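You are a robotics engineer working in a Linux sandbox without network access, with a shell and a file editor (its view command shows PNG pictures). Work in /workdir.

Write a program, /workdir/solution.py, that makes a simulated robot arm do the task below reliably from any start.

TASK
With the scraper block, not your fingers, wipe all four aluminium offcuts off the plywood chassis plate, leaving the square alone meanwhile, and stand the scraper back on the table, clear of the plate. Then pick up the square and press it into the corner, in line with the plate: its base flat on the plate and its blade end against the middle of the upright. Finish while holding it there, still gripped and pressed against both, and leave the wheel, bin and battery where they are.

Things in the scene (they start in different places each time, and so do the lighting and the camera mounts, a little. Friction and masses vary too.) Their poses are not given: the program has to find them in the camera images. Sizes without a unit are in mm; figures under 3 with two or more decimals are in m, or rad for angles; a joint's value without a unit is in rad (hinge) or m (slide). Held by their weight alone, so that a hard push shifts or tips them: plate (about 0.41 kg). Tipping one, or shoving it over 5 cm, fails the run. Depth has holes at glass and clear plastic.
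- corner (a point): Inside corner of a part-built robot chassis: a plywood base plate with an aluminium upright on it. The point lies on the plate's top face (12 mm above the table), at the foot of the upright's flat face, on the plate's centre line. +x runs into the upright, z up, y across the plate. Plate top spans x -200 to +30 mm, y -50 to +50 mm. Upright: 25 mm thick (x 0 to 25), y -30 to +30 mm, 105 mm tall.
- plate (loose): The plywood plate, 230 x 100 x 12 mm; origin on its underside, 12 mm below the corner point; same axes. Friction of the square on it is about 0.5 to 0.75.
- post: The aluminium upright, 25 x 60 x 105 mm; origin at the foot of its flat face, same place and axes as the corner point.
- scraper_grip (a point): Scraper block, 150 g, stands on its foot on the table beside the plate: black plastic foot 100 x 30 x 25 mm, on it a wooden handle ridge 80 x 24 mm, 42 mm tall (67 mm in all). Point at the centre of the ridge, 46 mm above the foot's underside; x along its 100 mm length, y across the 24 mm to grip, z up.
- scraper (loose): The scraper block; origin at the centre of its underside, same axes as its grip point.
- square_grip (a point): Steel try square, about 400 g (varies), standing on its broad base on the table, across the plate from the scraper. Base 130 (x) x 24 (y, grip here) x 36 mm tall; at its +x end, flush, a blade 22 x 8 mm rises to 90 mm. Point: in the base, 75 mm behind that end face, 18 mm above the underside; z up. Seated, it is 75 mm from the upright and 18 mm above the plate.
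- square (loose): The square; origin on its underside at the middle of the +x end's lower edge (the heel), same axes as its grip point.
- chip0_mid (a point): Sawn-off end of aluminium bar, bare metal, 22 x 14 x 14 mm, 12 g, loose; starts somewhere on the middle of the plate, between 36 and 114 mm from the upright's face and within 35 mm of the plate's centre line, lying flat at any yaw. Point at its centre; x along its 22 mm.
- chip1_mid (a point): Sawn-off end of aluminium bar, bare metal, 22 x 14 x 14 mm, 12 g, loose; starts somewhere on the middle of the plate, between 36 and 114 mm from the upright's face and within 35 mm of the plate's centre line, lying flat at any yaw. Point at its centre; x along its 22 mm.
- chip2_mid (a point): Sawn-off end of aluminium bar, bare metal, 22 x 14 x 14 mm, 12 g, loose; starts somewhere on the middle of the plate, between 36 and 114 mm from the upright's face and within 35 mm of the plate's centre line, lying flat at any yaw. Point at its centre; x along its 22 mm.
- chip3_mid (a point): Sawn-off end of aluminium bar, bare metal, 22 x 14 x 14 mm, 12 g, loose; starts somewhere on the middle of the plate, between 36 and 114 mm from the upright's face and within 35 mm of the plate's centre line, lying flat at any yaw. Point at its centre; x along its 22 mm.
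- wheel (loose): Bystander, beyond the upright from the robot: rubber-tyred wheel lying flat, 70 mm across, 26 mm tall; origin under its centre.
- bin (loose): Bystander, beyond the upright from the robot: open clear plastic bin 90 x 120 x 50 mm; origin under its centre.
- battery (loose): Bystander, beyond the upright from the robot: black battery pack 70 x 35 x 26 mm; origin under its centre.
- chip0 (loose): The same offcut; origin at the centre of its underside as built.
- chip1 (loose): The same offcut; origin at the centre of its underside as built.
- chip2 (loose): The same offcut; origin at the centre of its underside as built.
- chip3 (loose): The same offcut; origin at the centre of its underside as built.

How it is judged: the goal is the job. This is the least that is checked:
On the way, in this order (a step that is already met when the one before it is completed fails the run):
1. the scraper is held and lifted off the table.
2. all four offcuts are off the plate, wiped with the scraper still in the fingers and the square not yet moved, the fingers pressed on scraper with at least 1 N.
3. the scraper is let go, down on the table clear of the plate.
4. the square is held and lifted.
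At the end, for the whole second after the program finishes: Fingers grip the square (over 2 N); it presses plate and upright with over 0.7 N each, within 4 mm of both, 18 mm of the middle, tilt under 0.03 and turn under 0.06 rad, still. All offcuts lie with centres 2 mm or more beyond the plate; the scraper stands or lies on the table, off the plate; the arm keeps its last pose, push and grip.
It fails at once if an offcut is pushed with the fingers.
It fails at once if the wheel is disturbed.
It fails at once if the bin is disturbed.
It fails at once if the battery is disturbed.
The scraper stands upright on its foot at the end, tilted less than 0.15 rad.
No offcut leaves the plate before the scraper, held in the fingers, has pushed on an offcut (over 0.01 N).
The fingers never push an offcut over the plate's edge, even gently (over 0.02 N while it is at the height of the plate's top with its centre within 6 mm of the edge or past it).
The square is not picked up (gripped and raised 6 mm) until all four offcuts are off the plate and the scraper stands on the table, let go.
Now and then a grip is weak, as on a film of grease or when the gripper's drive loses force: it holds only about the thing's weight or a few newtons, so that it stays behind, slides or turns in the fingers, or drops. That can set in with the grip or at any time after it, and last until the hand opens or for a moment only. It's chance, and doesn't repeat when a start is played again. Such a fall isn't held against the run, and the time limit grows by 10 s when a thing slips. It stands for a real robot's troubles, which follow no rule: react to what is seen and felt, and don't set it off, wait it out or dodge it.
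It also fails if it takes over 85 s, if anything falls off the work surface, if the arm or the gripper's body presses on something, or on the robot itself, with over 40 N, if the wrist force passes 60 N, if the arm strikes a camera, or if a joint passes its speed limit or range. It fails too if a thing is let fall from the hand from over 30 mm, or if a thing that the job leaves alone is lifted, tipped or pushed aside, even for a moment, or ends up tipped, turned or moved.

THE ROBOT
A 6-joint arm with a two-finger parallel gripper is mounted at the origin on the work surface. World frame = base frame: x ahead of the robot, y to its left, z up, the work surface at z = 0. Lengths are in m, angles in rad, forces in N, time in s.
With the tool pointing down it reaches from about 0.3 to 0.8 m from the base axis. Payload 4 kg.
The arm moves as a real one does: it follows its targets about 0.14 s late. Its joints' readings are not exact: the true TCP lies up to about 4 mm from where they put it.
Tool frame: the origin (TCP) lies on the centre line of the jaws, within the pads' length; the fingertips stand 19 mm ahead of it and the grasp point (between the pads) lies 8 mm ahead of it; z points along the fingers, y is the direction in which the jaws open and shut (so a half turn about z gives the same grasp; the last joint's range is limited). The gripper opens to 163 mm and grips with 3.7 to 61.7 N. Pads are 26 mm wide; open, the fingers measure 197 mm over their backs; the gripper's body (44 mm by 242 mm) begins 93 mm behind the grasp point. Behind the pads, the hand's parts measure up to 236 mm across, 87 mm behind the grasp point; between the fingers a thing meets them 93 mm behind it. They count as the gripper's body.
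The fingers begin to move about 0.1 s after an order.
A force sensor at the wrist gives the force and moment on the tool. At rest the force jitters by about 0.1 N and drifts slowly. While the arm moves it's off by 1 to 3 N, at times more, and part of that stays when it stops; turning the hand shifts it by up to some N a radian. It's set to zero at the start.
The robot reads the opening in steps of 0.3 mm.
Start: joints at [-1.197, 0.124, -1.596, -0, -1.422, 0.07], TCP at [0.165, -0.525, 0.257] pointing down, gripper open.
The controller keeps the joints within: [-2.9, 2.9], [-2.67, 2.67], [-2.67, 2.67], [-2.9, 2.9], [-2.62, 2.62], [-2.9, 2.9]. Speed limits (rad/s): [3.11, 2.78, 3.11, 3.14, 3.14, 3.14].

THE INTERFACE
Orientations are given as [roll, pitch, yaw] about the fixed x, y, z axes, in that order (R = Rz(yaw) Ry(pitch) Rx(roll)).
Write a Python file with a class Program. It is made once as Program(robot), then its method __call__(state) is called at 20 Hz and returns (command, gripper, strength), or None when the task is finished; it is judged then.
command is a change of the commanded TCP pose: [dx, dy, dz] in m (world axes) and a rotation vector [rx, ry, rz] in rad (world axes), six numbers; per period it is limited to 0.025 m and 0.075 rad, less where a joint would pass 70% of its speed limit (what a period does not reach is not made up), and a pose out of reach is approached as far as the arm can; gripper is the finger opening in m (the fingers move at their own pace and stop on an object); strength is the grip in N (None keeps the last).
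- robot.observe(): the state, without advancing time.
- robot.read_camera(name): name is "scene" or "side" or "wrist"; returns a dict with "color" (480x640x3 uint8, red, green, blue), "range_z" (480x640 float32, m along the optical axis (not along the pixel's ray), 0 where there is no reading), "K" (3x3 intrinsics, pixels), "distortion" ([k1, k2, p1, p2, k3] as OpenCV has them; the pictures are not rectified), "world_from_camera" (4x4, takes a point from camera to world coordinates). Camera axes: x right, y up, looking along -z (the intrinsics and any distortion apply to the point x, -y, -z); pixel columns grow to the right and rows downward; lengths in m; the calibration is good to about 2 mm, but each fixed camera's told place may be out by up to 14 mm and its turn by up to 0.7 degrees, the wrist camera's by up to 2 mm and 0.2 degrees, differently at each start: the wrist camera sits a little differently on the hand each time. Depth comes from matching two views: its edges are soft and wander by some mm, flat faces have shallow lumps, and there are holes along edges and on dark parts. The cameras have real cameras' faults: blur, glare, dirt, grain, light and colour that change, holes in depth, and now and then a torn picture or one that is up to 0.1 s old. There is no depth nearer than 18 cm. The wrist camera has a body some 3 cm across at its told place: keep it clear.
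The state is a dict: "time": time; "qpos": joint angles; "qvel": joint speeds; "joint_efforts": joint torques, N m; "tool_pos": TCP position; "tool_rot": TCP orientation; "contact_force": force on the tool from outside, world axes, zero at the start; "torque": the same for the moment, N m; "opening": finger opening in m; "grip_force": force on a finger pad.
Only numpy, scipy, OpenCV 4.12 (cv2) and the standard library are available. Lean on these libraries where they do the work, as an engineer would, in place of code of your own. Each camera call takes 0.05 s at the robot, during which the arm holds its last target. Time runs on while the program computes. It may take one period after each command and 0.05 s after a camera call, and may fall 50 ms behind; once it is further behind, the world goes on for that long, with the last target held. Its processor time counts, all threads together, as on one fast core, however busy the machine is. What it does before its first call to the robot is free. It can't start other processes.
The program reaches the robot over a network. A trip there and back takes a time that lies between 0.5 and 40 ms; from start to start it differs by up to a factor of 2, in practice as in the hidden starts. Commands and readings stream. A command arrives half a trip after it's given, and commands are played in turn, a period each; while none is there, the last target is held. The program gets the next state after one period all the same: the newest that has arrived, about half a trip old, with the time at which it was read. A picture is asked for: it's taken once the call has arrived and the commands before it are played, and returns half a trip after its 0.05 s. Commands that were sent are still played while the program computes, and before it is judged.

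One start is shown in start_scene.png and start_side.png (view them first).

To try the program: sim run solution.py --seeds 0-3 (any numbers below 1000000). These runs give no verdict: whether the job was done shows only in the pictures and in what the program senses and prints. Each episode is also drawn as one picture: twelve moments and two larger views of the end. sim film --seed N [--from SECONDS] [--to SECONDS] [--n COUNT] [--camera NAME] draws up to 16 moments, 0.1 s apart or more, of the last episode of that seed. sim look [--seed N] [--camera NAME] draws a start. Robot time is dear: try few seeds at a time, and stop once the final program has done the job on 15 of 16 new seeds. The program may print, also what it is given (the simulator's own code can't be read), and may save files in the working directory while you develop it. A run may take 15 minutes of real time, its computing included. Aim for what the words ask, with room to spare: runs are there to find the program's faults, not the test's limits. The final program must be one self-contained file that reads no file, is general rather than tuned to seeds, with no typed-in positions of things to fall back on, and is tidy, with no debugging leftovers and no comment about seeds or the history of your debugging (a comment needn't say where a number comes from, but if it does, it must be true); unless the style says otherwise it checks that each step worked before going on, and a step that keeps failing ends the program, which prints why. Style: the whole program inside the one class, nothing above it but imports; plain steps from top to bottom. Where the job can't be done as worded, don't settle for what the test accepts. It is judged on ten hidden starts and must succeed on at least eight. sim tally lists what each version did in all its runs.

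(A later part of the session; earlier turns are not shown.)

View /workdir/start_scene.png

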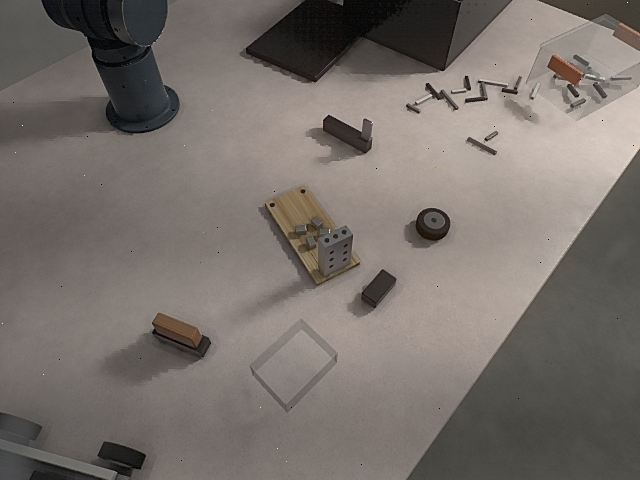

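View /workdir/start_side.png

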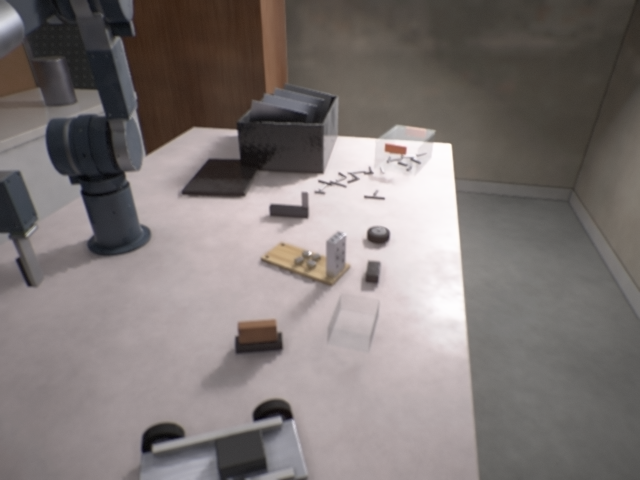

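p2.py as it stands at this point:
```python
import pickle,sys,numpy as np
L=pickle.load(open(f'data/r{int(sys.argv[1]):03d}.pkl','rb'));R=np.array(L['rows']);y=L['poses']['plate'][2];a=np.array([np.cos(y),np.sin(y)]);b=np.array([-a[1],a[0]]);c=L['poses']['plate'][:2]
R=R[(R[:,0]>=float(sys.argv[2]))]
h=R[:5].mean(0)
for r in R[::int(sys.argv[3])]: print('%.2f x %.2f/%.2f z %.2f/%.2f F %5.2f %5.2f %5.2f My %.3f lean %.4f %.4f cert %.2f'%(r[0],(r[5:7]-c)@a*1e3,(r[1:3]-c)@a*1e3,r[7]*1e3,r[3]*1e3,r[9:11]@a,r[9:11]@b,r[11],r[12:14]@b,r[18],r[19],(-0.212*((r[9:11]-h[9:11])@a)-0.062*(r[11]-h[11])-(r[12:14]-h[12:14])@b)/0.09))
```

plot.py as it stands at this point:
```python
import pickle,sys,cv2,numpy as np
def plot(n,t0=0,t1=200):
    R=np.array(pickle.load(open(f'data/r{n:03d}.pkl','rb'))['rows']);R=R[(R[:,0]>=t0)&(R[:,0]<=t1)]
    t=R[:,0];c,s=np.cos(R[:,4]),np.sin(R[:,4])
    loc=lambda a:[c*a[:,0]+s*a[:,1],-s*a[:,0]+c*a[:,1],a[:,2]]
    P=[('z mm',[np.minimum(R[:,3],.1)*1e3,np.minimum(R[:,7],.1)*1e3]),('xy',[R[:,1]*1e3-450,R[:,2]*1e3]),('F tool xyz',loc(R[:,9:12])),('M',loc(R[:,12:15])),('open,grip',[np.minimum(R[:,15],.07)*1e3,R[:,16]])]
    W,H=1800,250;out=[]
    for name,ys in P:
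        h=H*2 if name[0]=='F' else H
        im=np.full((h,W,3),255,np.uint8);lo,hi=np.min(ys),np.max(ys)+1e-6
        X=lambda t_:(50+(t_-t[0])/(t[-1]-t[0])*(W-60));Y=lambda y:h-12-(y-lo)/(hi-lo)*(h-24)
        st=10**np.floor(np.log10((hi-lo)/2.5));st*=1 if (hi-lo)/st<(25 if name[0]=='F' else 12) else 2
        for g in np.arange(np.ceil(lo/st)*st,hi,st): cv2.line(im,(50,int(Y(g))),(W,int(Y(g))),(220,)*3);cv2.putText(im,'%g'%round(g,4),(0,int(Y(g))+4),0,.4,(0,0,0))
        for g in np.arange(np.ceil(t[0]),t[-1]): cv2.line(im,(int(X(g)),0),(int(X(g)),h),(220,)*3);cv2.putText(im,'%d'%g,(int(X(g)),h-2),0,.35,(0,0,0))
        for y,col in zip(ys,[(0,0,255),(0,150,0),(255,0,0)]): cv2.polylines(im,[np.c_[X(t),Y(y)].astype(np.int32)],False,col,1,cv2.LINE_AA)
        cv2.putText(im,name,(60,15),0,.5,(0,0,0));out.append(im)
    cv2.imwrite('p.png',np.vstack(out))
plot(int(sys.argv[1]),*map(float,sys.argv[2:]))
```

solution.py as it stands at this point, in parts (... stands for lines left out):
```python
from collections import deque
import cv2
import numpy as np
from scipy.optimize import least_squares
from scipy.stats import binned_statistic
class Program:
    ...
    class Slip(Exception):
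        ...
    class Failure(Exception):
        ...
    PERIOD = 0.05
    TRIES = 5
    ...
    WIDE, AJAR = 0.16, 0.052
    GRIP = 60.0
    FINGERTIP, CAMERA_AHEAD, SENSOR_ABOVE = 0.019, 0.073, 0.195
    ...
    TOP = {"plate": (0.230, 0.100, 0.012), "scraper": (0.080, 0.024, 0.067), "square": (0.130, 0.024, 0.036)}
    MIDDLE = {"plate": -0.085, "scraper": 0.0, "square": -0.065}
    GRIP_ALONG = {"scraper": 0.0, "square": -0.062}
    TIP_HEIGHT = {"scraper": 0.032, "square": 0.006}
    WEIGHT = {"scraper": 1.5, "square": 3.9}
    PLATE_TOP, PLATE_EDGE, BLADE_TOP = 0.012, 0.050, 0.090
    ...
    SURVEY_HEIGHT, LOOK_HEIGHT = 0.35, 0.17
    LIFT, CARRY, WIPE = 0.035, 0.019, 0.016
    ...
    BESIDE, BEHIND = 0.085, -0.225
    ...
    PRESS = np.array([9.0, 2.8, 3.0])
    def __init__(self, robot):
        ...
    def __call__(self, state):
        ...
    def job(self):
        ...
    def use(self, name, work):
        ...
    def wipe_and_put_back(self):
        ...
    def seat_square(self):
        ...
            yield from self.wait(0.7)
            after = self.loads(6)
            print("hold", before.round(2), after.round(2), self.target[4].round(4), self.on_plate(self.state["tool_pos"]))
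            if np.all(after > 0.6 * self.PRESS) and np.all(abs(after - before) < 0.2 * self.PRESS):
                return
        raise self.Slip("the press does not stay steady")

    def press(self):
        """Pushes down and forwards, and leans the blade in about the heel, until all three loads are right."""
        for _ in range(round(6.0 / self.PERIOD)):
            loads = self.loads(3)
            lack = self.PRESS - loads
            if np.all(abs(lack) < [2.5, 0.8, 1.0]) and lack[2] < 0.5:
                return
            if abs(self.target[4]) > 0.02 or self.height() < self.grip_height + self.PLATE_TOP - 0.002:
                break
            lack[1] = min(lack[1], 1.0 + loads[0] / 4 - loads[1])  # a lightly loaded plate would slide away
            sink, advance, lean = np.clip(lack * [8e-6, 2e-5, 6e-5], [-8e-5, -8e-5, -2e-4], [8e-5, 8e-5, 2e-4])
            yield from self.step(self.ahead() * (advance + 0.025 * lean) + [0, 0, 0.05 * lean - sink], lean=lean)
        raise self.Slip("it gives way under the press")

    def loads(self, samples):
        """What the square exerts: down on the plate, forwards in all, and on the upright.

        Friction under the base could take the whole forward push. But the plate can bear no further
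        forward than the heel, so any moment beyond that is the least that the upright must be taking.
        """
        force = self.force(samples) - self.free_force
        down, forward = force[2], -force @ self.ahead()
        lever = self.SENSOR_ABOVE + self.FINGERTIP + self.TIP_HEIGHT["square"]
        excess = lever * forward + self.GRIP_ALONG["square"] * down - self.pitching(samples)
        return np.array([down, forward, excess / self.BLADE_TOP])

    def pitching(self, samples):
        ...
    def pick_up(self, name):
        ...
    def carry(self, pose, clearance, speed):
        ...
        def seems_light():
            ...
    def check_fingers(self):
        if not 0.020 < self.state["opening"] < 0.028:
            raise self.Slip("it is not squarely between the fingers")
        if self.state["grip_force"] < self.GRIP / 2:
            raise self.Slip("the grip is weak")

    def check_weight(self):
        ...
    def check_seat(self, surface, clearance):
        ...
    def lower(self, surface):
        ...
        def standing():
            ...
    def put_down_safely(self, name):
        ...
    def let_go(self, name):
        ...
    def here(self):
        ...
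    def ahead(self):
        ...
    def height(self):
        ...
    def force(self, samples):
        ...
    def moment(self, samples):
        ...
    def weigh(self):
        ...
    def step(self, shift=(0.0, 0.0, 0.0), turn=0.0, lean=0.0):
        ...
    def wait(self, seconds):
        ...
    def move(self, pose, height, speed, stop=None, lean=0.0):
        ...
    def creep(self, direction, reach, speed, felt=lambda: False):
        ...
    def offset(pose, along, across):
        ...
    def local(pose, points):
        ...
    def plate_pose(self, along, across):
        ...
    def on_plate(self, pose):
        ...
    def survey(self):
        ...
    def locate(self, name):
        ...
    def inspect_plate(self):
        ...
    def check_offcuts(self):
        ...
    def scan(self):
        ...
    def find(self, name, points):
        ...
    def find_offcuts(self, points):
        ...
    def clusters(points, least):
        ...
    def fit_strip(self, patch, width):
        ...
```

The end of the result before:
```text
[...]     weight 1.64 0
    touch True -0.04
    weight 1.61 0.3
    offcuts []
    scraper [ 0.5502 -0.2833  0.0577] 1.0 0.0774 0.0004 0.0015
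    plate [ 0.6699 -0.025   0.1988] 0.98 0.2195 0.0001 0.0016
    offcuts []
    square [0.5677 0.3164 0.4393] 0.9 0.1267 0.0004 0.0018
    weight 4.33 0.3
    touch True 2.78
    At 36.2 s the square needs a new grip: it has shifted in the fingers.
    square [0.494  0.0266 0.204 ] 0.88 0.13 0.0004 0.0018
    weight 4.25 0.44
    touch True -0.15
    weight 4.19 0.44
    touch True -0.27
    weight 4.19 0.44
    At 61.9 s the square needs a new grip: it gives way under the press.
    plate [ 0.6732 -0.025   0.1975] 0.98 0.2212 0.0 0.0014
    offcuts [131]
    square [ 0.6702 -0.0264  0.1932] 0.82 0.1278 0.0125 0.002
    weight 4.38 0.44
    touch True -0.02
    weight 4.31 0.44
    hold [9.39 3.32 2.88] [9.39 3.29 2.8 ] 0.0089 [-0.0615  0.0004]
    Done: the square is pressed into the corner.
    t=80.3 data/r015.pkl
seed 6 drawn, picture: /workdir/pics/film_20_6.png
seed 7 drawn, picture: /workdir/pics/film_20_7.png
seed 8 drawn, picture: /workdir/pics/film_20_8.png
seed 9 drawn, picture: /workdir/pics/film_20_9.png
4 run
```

```bash
cd /workdir; python3 plot.py 15 28 82; cp p.png p5.png; python3 plot.py 13 42; python3 p2.py 15 53 4 | head -50
```

View /workdir/p5.png

View /workdir/p.png

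View /workdir/pics/film_20_9.png

```text
53.03 x -72.38/-72.88 z 41.31/41.51 F -0.52  0.20 -4.65 My 0.006 lean -0.0020 -0.0030 cert 0.34
53.23 x -71.66/-72.02 z 41.31/41.53 F -0.34  0.54 -4.43 My -0.002 lean -0.0020 -0.0031 cert -0.14
53.43 x -70.96/-71.49 z 41.31/41.56 F -0.68  0.16 -4.69 My 0.001 lean -0.0020 -0.0025 cert 0.82
53.63 x -70.26/-70.86 z 41.31/41.59 F -0.47  0.31 -4.67 My 0.005 lean -0.0020 -0.0022 cert 0.26
53.83 x -69.56/-70.21 z 41.31/41.59 F -0.27  0.60 -4.27 My -0.015 lean -0.0020 -0.0021 cert -0.26
54.03 x -68.86/-69.52 z 41.31/41.59 F -0.26 -0.01 -4.44 My 0.007 lean -0.0020 -0.0020 cert -0.41
54.23 x -68.16/-68.82 z 41.31/41.60 F -0.56  0.58 -3.93 My -0.003 lean -0.0020 -0.0020 cert 0.05
54.43 x -67.46/-68.13 z 41.31/41.59 F -0.61  0.44 -4.09 My 0.004 lean -0.0020 -0.0020 cert 0.19
54.63 x -66.76/-67.44 z 41.31/41.59 F -0.70  0.87 -4.09 My -0.007 lean -0.0020 -0.0020 cert 0.53
54.83 x -66.06/-66.72 z 41.31/41.60 F -0.39  0.50 -4.24 My 0.008 lean -0.0020 -0.0020 cert -0.25
55.03 x -65.57/-66.37 z 41.11/41.48 F -1.97  0.33 -3.99 My 0.288 lean -0.0020 -0.0011 cert 0.18
55.23 x -65.29/-65.84 z 40.71/41.30 F -1.55  0.50 -4.10 My 0.272 lean -0.0020 -0.0012 cert -0.56
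55.43 x -65.01/-65.67 z 40.31/40.95 F -1.60  0.11 -4.17 My 0.271 lean -0.0020 -0.0009 cert -0.37
55.63 x -64.73/-65.50 z 39.91/40.57 F -1.62  0.33 -4.18 My 0.267 lean -0.0020 -0.0005 cert -0.28
55.83 x -64.45/-65.15 z 39.51/40.16 F -1.57  0.14 -4.34 My 0.268 lean -0.0020 -0.0007 cert -0.29
56.03 x -64.17/-64.62 z 39.11/39.73 F -1.45  0.19 -4.08 My 0.259 lean -0.0020 -0.0015 cert -0.66
56.23 x -63.89/-64.22 z 38.71/39.36 F -1.66  0.40 -4.12 My 0.275 lean -0.0020 -0.0019 cert -0.32
56.43 x -63.75/-63.87 z 38.41/39.10 F -2.06  0.45 -2.57 My 0.386 lean -0.0016 -0.0020 cert -1.67
56.63 x -63.77/-63.50 z 38.28/39.08 F -3.59  0.76  1.84 My 0.661 lean -0.0008 -0.0022 cert -4.16
56.83 x -63.80/-63.22 z 38.26/39.02 F -3.48  0.42  3.62 My 0.544 lean -0.0000 -0.0023 cert -4.36
57.03 x -63.77/-62.97 z 38.27/38.89 F -2.18  0.12  4.32 My 0.416 lean 0.0008 -0.0023 cert -6.47
57.23 x -63.68/-62.82 z 38.31/38.76 F -1.36 -0.70  3.94 My 0.136 lean 0.0016 -0.0020 cert -5.03
57.43 x -63.45/-62.84 z 38.31/38.74 F  0.72 -1.58  3.08 My -0.247 lean 0.0024 -0.0007 cert -5.08
57.63 x -63.12/-62.91 z 38.30/38.74 F  1.10 -1.16  3.22 My -0.360 lean 0.0032 0.0010 cert -4.81
57.83 x -62.78/-62.95 z 38.30/38.68 F  0.61 -0.23  4.62 My -0.206 lean 0.0040 0.0029 cert -6.33
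58.03 x -62.50/-62.97 z 38.35/38.59 F -0.33 -0.01  5.19 My -0.002 lean 0.0048 0.0046 cert -6.77
58.23 x -62.28/-62.93 z 38.40/38.50 F -1.34 -0.01  4.52 My 0.175 lean 0.0056 0.0060 cert -5.91
58.43 x -62.15/-62.84 z 38.43/38.40 F -2.22  0.63  4.20 My 0.398 lean 0.0064 0.0070 cert -6.10
58.63 x -62.08/-62.69 z 38.44/38.37 F -2.91  0.74  2.97 My 0.495 lean 0.0072 0.0077 cert -4.69
58.83 x -62.07/-62.60 z 38.41/38.34 F -3.25  0.78  1.64 My 0.606 lean 0.0080 0.0084 cert -4.21
59.03 x -62.09/-62.29 z 38.33/38.34 F -2.56  0.86 -0.11 My 0.461 lean 0.0088 0.0084 cert -3.02
59.23 x -62.08/-62.24 z 38.19/38.35 F -2.47  0.85 -1.56 My 0.371 lean 0.0096 0.0091 cert -1.23
59.43 x -62.09/-62.13 z 38.03/38.36 F -2.54  1.05 -1.41 My 0.320 lean 0.0104 0.0097 cert -0.61
59.63 x -62.10/-62.10 z 37.89/38.37 F -2.67  1.76 -0.22 My 0.419 lean 0.0112 0.0105 cert -2.23
59.83 x -62.10/-62.06 z 37.79/38.34 F -2.91  2.07  1.45 My 0.529 lean 0.0120 0.0112 cert -4.02
60.03 x -62.10/-61.95 z 37.74/38.31 F -2.94  2.34  2.80 My 0.509 lean 0.0128 0.0117 cert -4.65
60.23 x -62.07/-61.85 z 37.74/38.29 F -2.79  2.63  3.81 My 0.430 lean 0.0136 0.0123 cert -4.84
60.43 x -62.00/-61.79 z 37.75/38.23 F -2.02  2.64  4.33 My 0.294 lean 0.0144 0.0130 cert -5.51
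60.63 x -61.88/-61.74 z 37.78/38.20 F -1.67  2.85  4.19 My 0.191 lean 0.0152 0.0138 cert -5.08
60.83 x -61.73/-61.71 z 37.80/38.14 F -1.38  3.07  4.22 My 0.149 lean 0.0160 0.0149 cert -5.31
61.03 x -61.57/-61.68 z 37.83/38.11 F -1.53  3.08  4.09 My 0.154 lean 0.0168 0.0159 cert -4.94
61.23 x -61.42/-61.65 z 37.85/38.07 F -1.68  3.03  3.80 My 0.210 lean 0.0176 0.0170 cert -5.00
61.43 x -61.29/-61.61 z 37.87/38.02 F -1.97  3.02  3.81 My 0.307 lean 0.0184 0.0181 cert -5.39
61.63 x -61.19/-61.55 z 37.87/38.00 F -2.44  2.98  3.33 My 0.395 lean 0.0192 0.0190 cert -4.94
61.83 x -61.13/-61.48 z 37.86/37.98 F -2.71  2.69  2.79 My 0.474 lean 0.0200 0.0199 cert -4.81
62.03 x -61.12/-61.33 z 37.85/37.97 F -2.78  2.00  1.73 My 0.454 lean 0.0202 0.0204 cert -3.70
62.23 x -61.12/-61.32 z 37.10/37.95 F -2.63  1.84  1.04 My 0.460 lean 0.0202 0.0206 cert -3.63
62.43 x -61.12/-61.23 z 37.96/37.92 F -2.85  1.82  1.32 My 0.456 lean 0.0202 0.0205 cert -3.27
62.63 x -61.12/-61.18 z 37.96/37.94 F -0.34  0.39 -0.49 My -0.020 lean 0.0202 0.0204 cert -2.64
62.83 x -61.12/-61.18 z 41.39/37.94 F -0.27  0.33 -0.41 My -0.032 lean 0.0197 0.0204 cert -2.73
```

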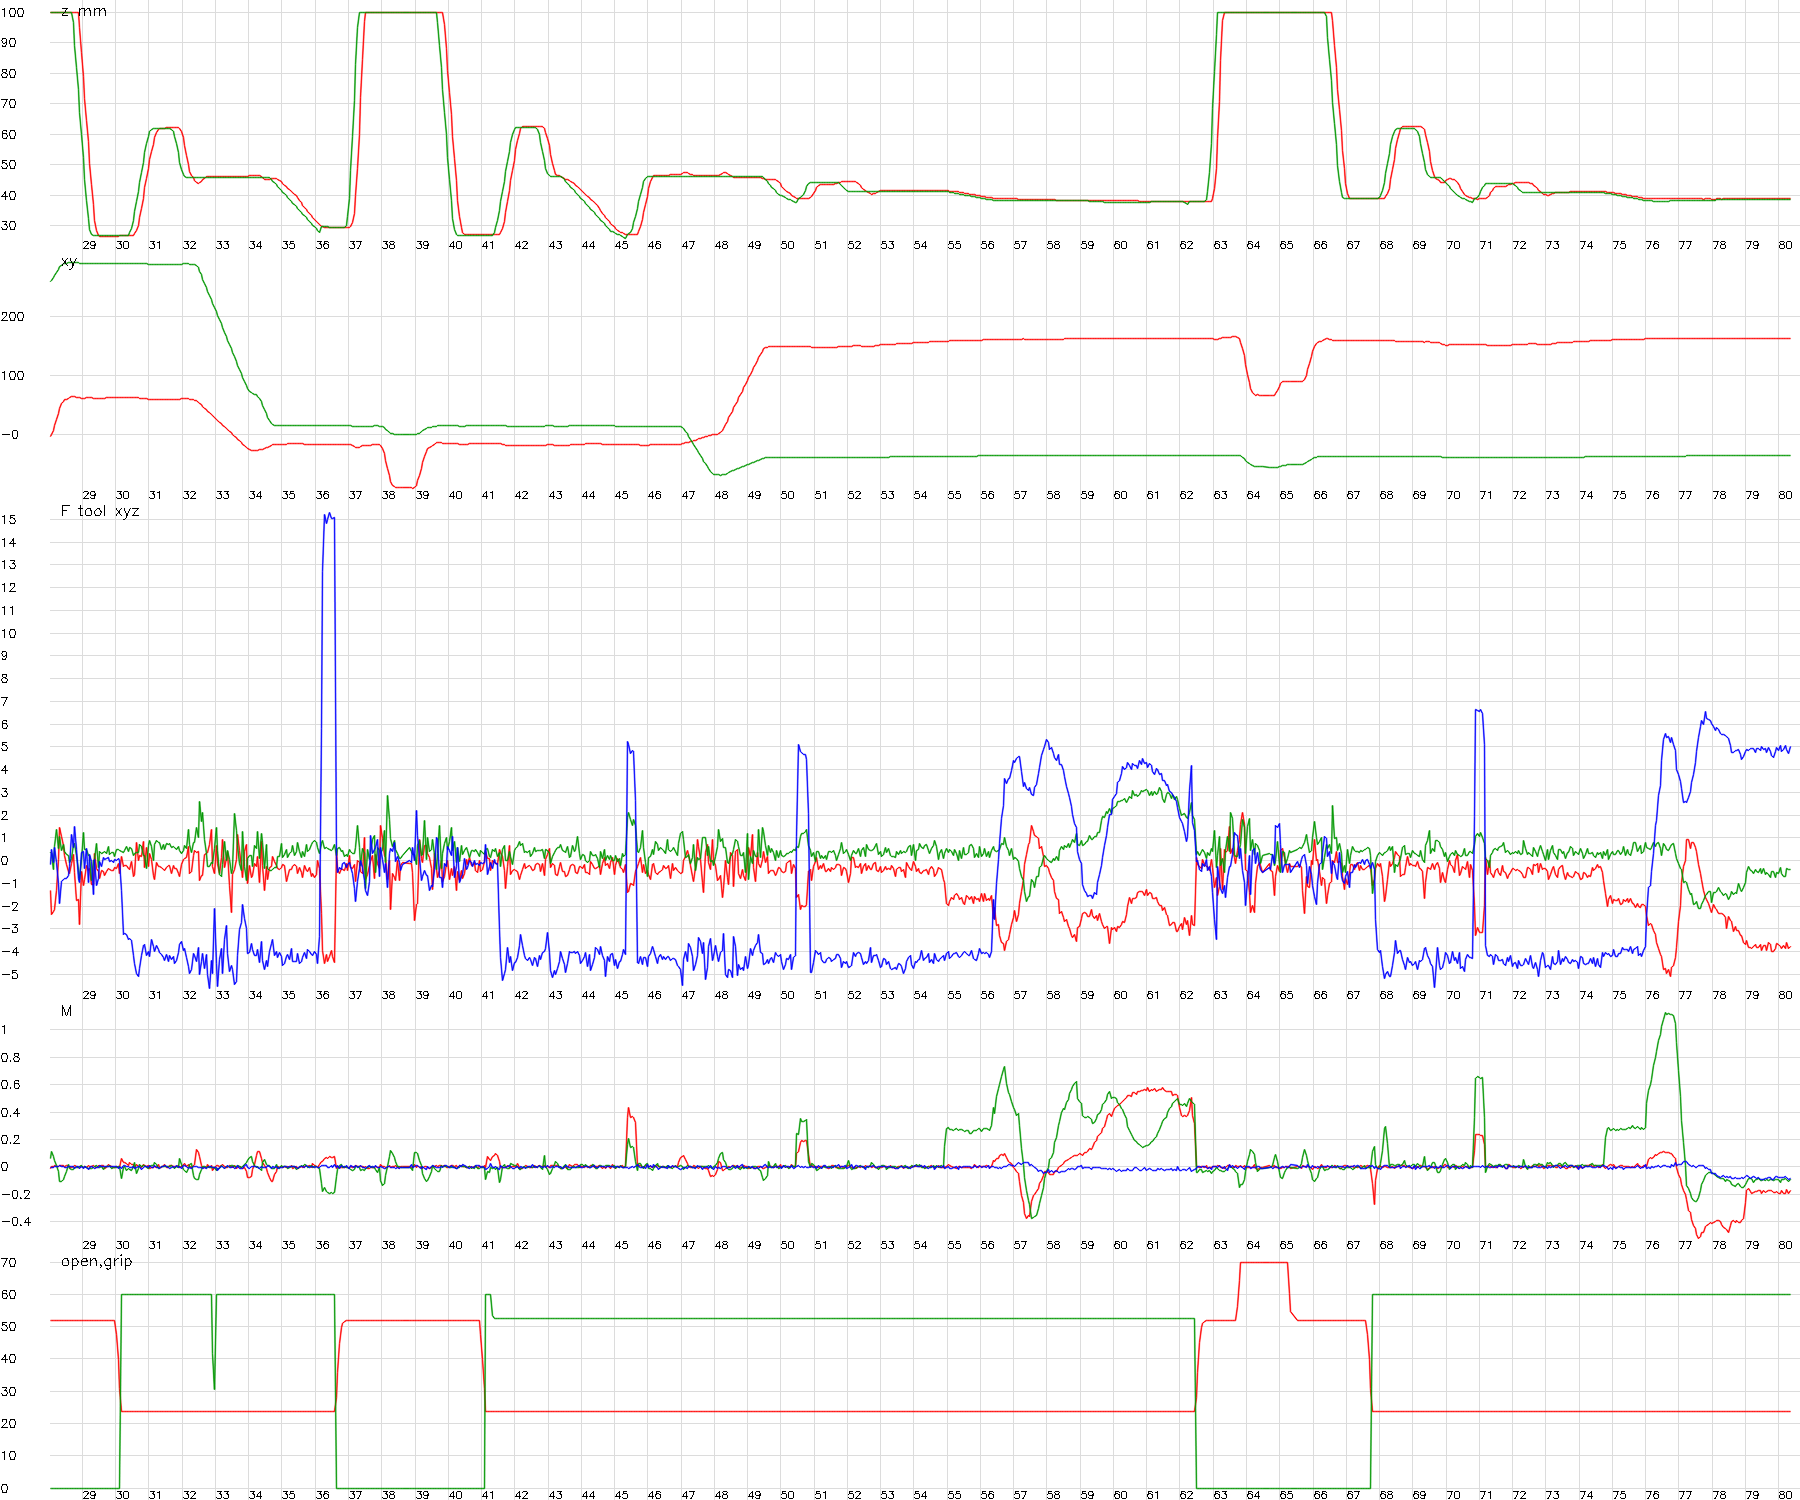

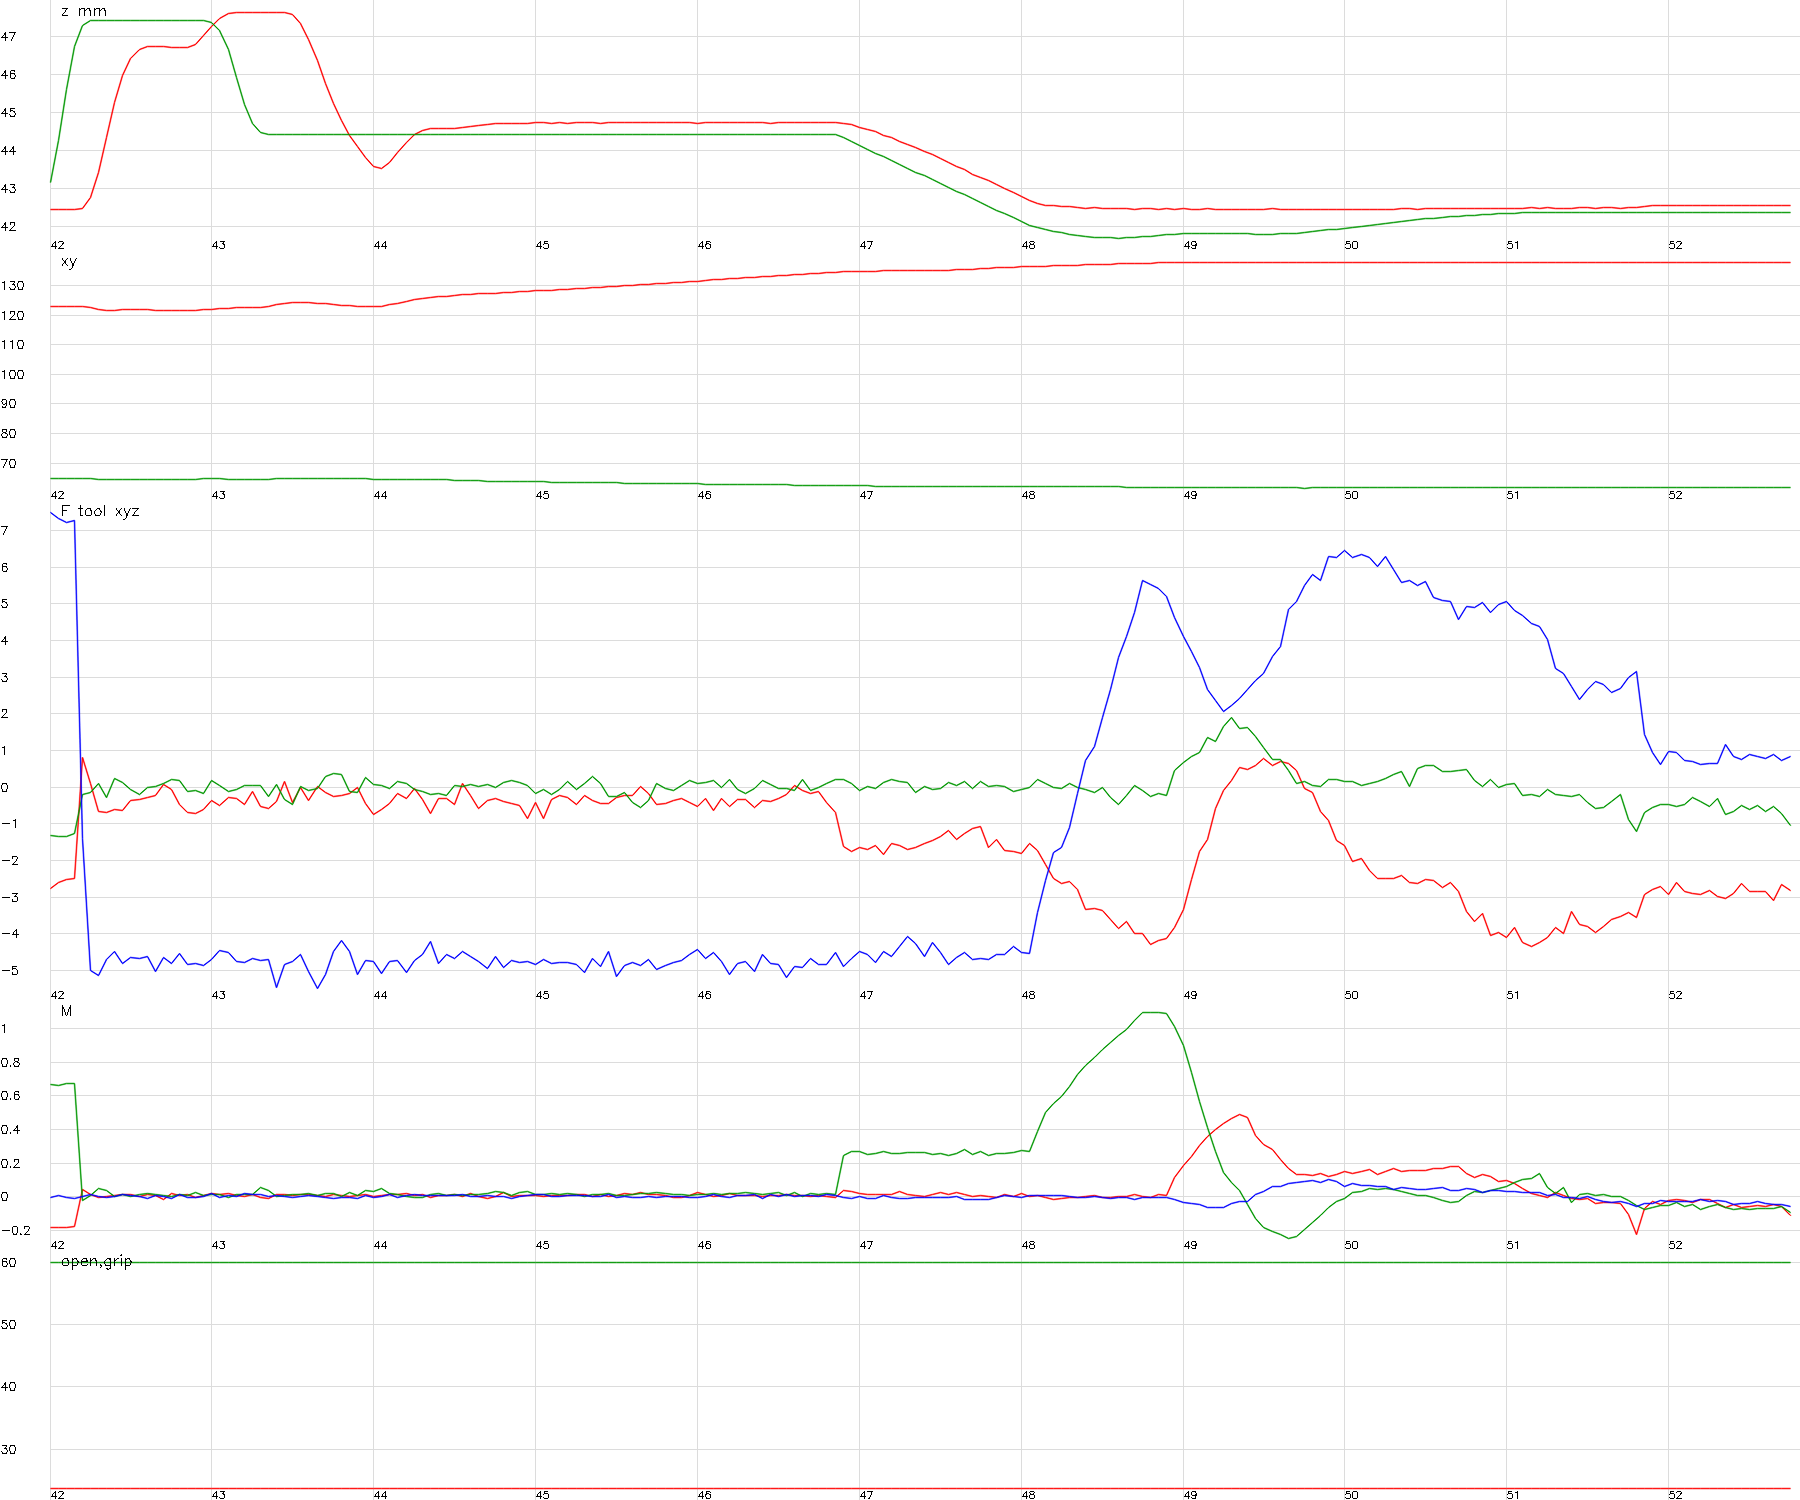

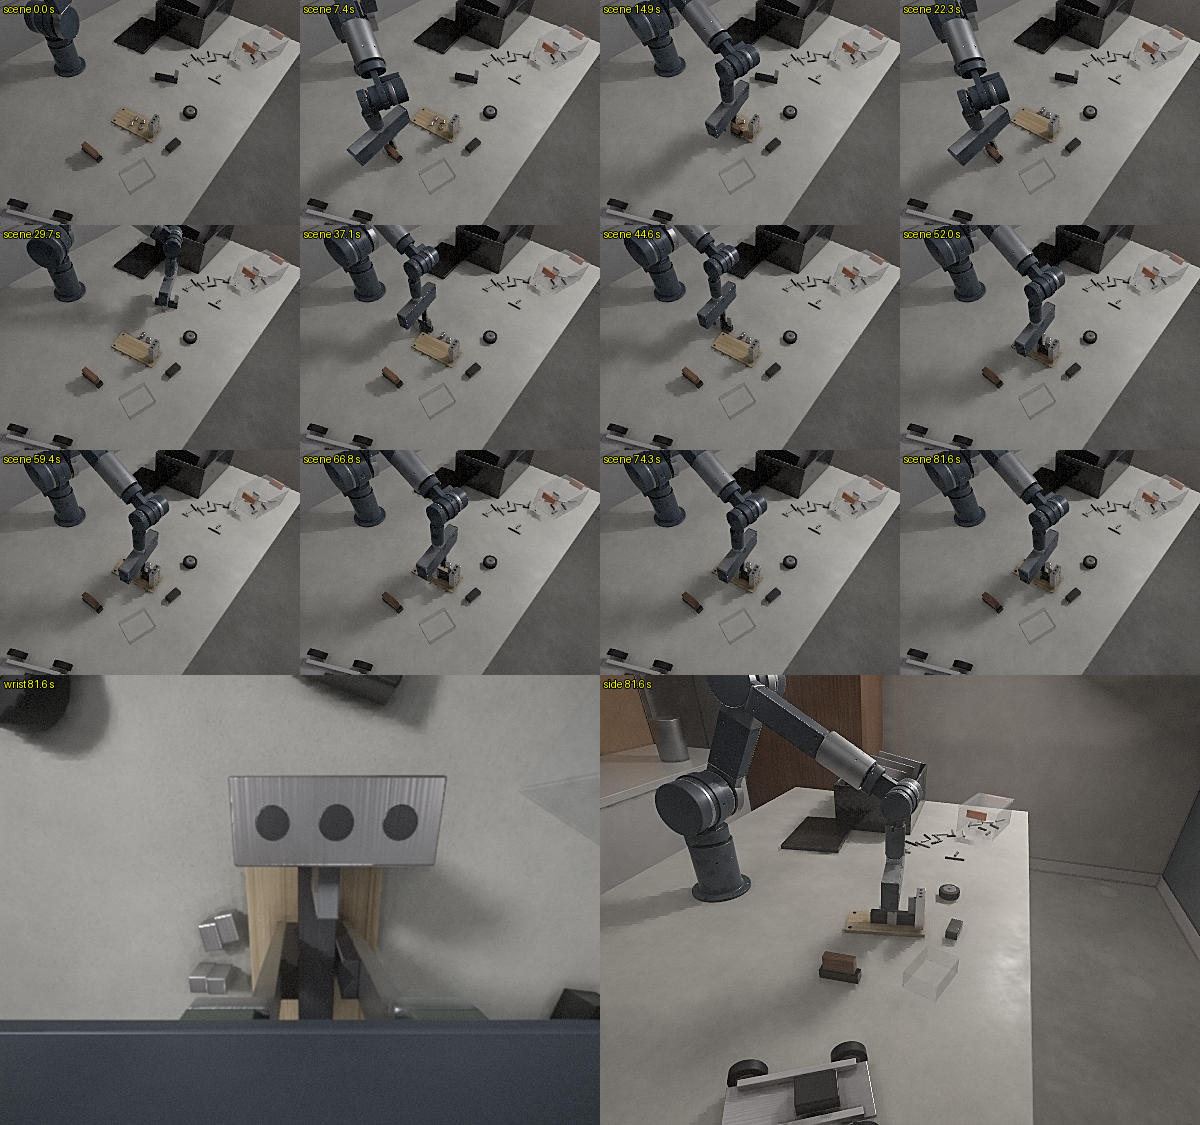

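```bash
cd /workdir; python3 - <<'E'
import pickle,numpy as np
for n in range(12,16):
    R=np.array(pickle.load(open(f'data/r{n:03d}.pkl','rb'))['rows']);g=R[R[:,16]>1,16];print(n,np.unique(g.round(1),return_counts=True))
s=open('solution.py').read()
def rep(a,b,n=1):
    global s
    assert s.count(a)>=1,a
    s=s.replace(a,b)
rep('< self.GRIP / 2','< 0.95 * self.GRIP')
i=s.index('    def press(self)');j=s.index('    def loads(')
s=s[:i]+'''    def press(self):
        """Pushes down and forwards, and leans the blade in about the heel, until all three loads are right.

        The joints stick and then give, so a load that is somewhat too high is left alone.
        """
        for _ in range(round(6.0 / self.PERIOD)):
            loads = self.loads(3)
            lack = np.clip(loads, self.PRESS, 1.5 * self.PRESS) - loads
            if np.all(abs(lack) < 0.15 * self.PRESS):
                return
            if abs(self.target[4]) > 0.022 or self.height() < self.grip_height + self.PLATE_TOP - 0.002:
                break
            lack[1] = min(lack[1], 1.2 + loads[0] / 3 - loads[1])  # a lightly loaded plate would slide away
            sink, advance, lean = np.clip(lack * [8e-6, 2e-5, 6e-5], [-8e-5, -8e-5, -2e-4], [8e-5, 8e-5, 2e-4])
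            yield from self.step(self.ahead() * (advance + 0.025 * lean) + [0, 0, 0.025 * lean - sink], lean=lean)
        raise self.Slip("it gives way under the press")

'''+s[j:]
open('solution.py','w').write(s)
E
cat > inj.py <<'E'
Dev=Program
class Program(Dev):
    def __call__(s, st):
        out=super().__call__(st)
        if out is None: return out
        if not hasattr(s,'todo'): s.todo=list(PLAN);s.until=0
        if s.held and s.todo and s.todo[0][0]==s.held:
            x,y=s.on_plate(st['tool_pos']);y*=s.side
            if y<s.todo[0][1] and x>s.todo[0][2]:
                print('INJECT',st['time'],s.todo.pop(0));s.until=st['time']+0.2
        if st['time']<s.until: return out[0],0.0255,out[2]
        return out
E
(cat solution.py devtail.py inj.py; echo "PLAN=[('scraper',0.062,-1),('scraper',-0.04,-1)]") > dev.py; sim run dev.py --seeds 10
(cat solution.py devtail.py inj.py; echo "PLAN=[('square',0.045,-1),('square',0.01,-0.16)]") > dev.py; sim run dev.py --seeds 11
```

```text
12 (array([60.]), array([771]))
13 (array([60.]), array([760]))
14 (array([ 3.1,  3.3,  6. , 33.7, 60. ]), array([ 22,   1,   1,   1, 763]))
15 (array([30.4, 41.5, 52.5, 52.6, 53.3, 60. ]), array([  1,   1, 421,   1,   1, 687]))
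seed 10: ran (76.03 s)
  peaks (forces smoothed over 0.04 s; joint_speed as a share of its limit): {'wrist_N': 10.96, 'joint_speed': 0.34}
  printed:
    plate [ 0.6775 -0.0298 -0.2386] 0.83 0.225 -0.0 0.0026
    scraper [ 0.5438 -0.2737  0.0939] 0.88 0.0754 -0.0004 0.0026
    square [0.5281 0.2843 0.4341] 0.81 0.1298 -0.0002 0.0026
    plate [ 0.6771 -0.0312 -0.2411] 0.92 0.2172 -0.0 0.0022
    offcuts [291, 260, 296, 295]
    scraper [ 0.5414 -0.2771  0.1021] 1.0 0.0763 -0.0 0.0021
    weight 1.46 0
    touch True 0.0
    weight 1.55 0.29
    INJECT 14.875 ('scraper', 0.062, -1)
    At 15.0 s the scraper needs a new grip: the grip is weak.
    plate [ 0.6769 -0.0304 -0.2396] 0.95 0.2181 -0.0 0.0019
    offcuts [292, 263, 287, 293]
    scraper [ 0.5821 -0.0931 -0.2458] 1.0 0.0773 -0.0 0.0023
    weight 1.55 0.39
    touch True -0.01
    weight 1.46 0.39
    INJECT 32.0833 ('scraper', -0.04, -1)
    At 32.2 s the scraper needs a new grip: the grip is weak.
    plate [ 0.6771 -0.0304 -0.2398] 0.75 0.2182 -0.0 0.0021
    offcuts [217]
    scraper [ 0.6094  0.0189 -0.2427] 1.0 0.0809 0.012 0.0024
    weight 1.81 0.39
    offcuts []
    scraper [ 0.5444 -0.2718  0.0866] 0.98 0.0773 0.0 0.0021
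    plate [ 0.6772 -0.0304 -0.2406] 0.96 0.2179 -0.0 0.0024
    offcuts []
    square [0.5257 0.2838 0.4314] 0.85 0.1263 0.0001 0.0021
    weight 4.53 0.39
    touch True -0.0
    weight 4.41 0.39
    touch True -0.01
    weight 4.22 0.51
    hold [12.35  3.72  2.18] [12.25  3.76  2.32] 0.011 [-0.0584 -0.    ]
    Done: the square is pressed into the corner.
    t=74.7 data/r016.pkl
seed 10 drawn, picture: /workdir/pics/film_21_10.png
1 run
seed 11: ran (81.11 s)
  peaks (forces smoothed over 0.04 s; joint_speed as a share of its limit): {'wrist_N': 16.82, 'joint_speed': 0.4}
  printed:
    plate [ 0.5935  0.0012 -0.3269] 0.96 0.2222 -0.0002 0.0021
    scraper [ 0.6115 -0.3165  0.2741] 0.95 0.0743 -0.0003 0.0021
    square [ 0.5079  0.296  -0.0121] 0.84 0.1261 -0.0002 0.0021
    plate [ 0.593   0.0019 -0.327 ] 0.94 0.2188 -0.0002 0.0018
    offcuts [284, 277, 292, 292]
    scraper [ 0.609  -0.3196  0.2785] 1.0 0.076 -0.0001 0.0024
    weight 1.73 0
    touch True 0.02
    weight 1.43 0.32
    offcuts []
    scraper [ 0.6123 -0.317   0.2736] 1.0 0.0778 -0.0001 0.0017
    plate [ 0.5931  0.0022 -0.3249] 0.95 0.2178 -0.0002 0.002
    offcuts []
    square [ 0.5073  0.2992 -0.0065] 0.85 0.1258 -0.0002 0.0022
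    weight 3.59 0.35
    touch True 0.0
    weight 3.44 0.4
    INJECT 39.875 ('square', 0.045, -1)
    At 40.0 s the square needs a new grip: the grip is weak.
    plate [ 0.5904 -0.0032 -0.4269] 0.78 0.2225 -0.0002 0.0017
    offcuts []
    square [ 0.4621  0.1322 -0.3277] 0.89 0.1294 -0.0001 0.002
    weight 3.6 0.4
    touch True -0.05
    weight 3.14 0.4
    INJECT 59.2 ('square', 0.01, -0.16)
    At 59.4 s the square needs a new grip: the grip is weak.
    plate [ 0.5906 -0.0032 -0.4169] 0.91 0.2193 -0.0002 0.0017
    offcuts [101]
    square [ 0.5234  0.0261 -0.4358] 0.94 0.1254 0.0119 0.0019
    weight 3.34 0.4
    touch True -0.06
    weight 3.44 0.42
    hold [12.62  3.97  2.43] [12.62  3.98  2.48] 0.0138 [-0.0599  0.0002]
    Done: the square is pressed into the corner.
    t=79.8 data/r017.pkl
seed 11 drawn, picture: /workdir/pics/film_22_11.png
1 run
```

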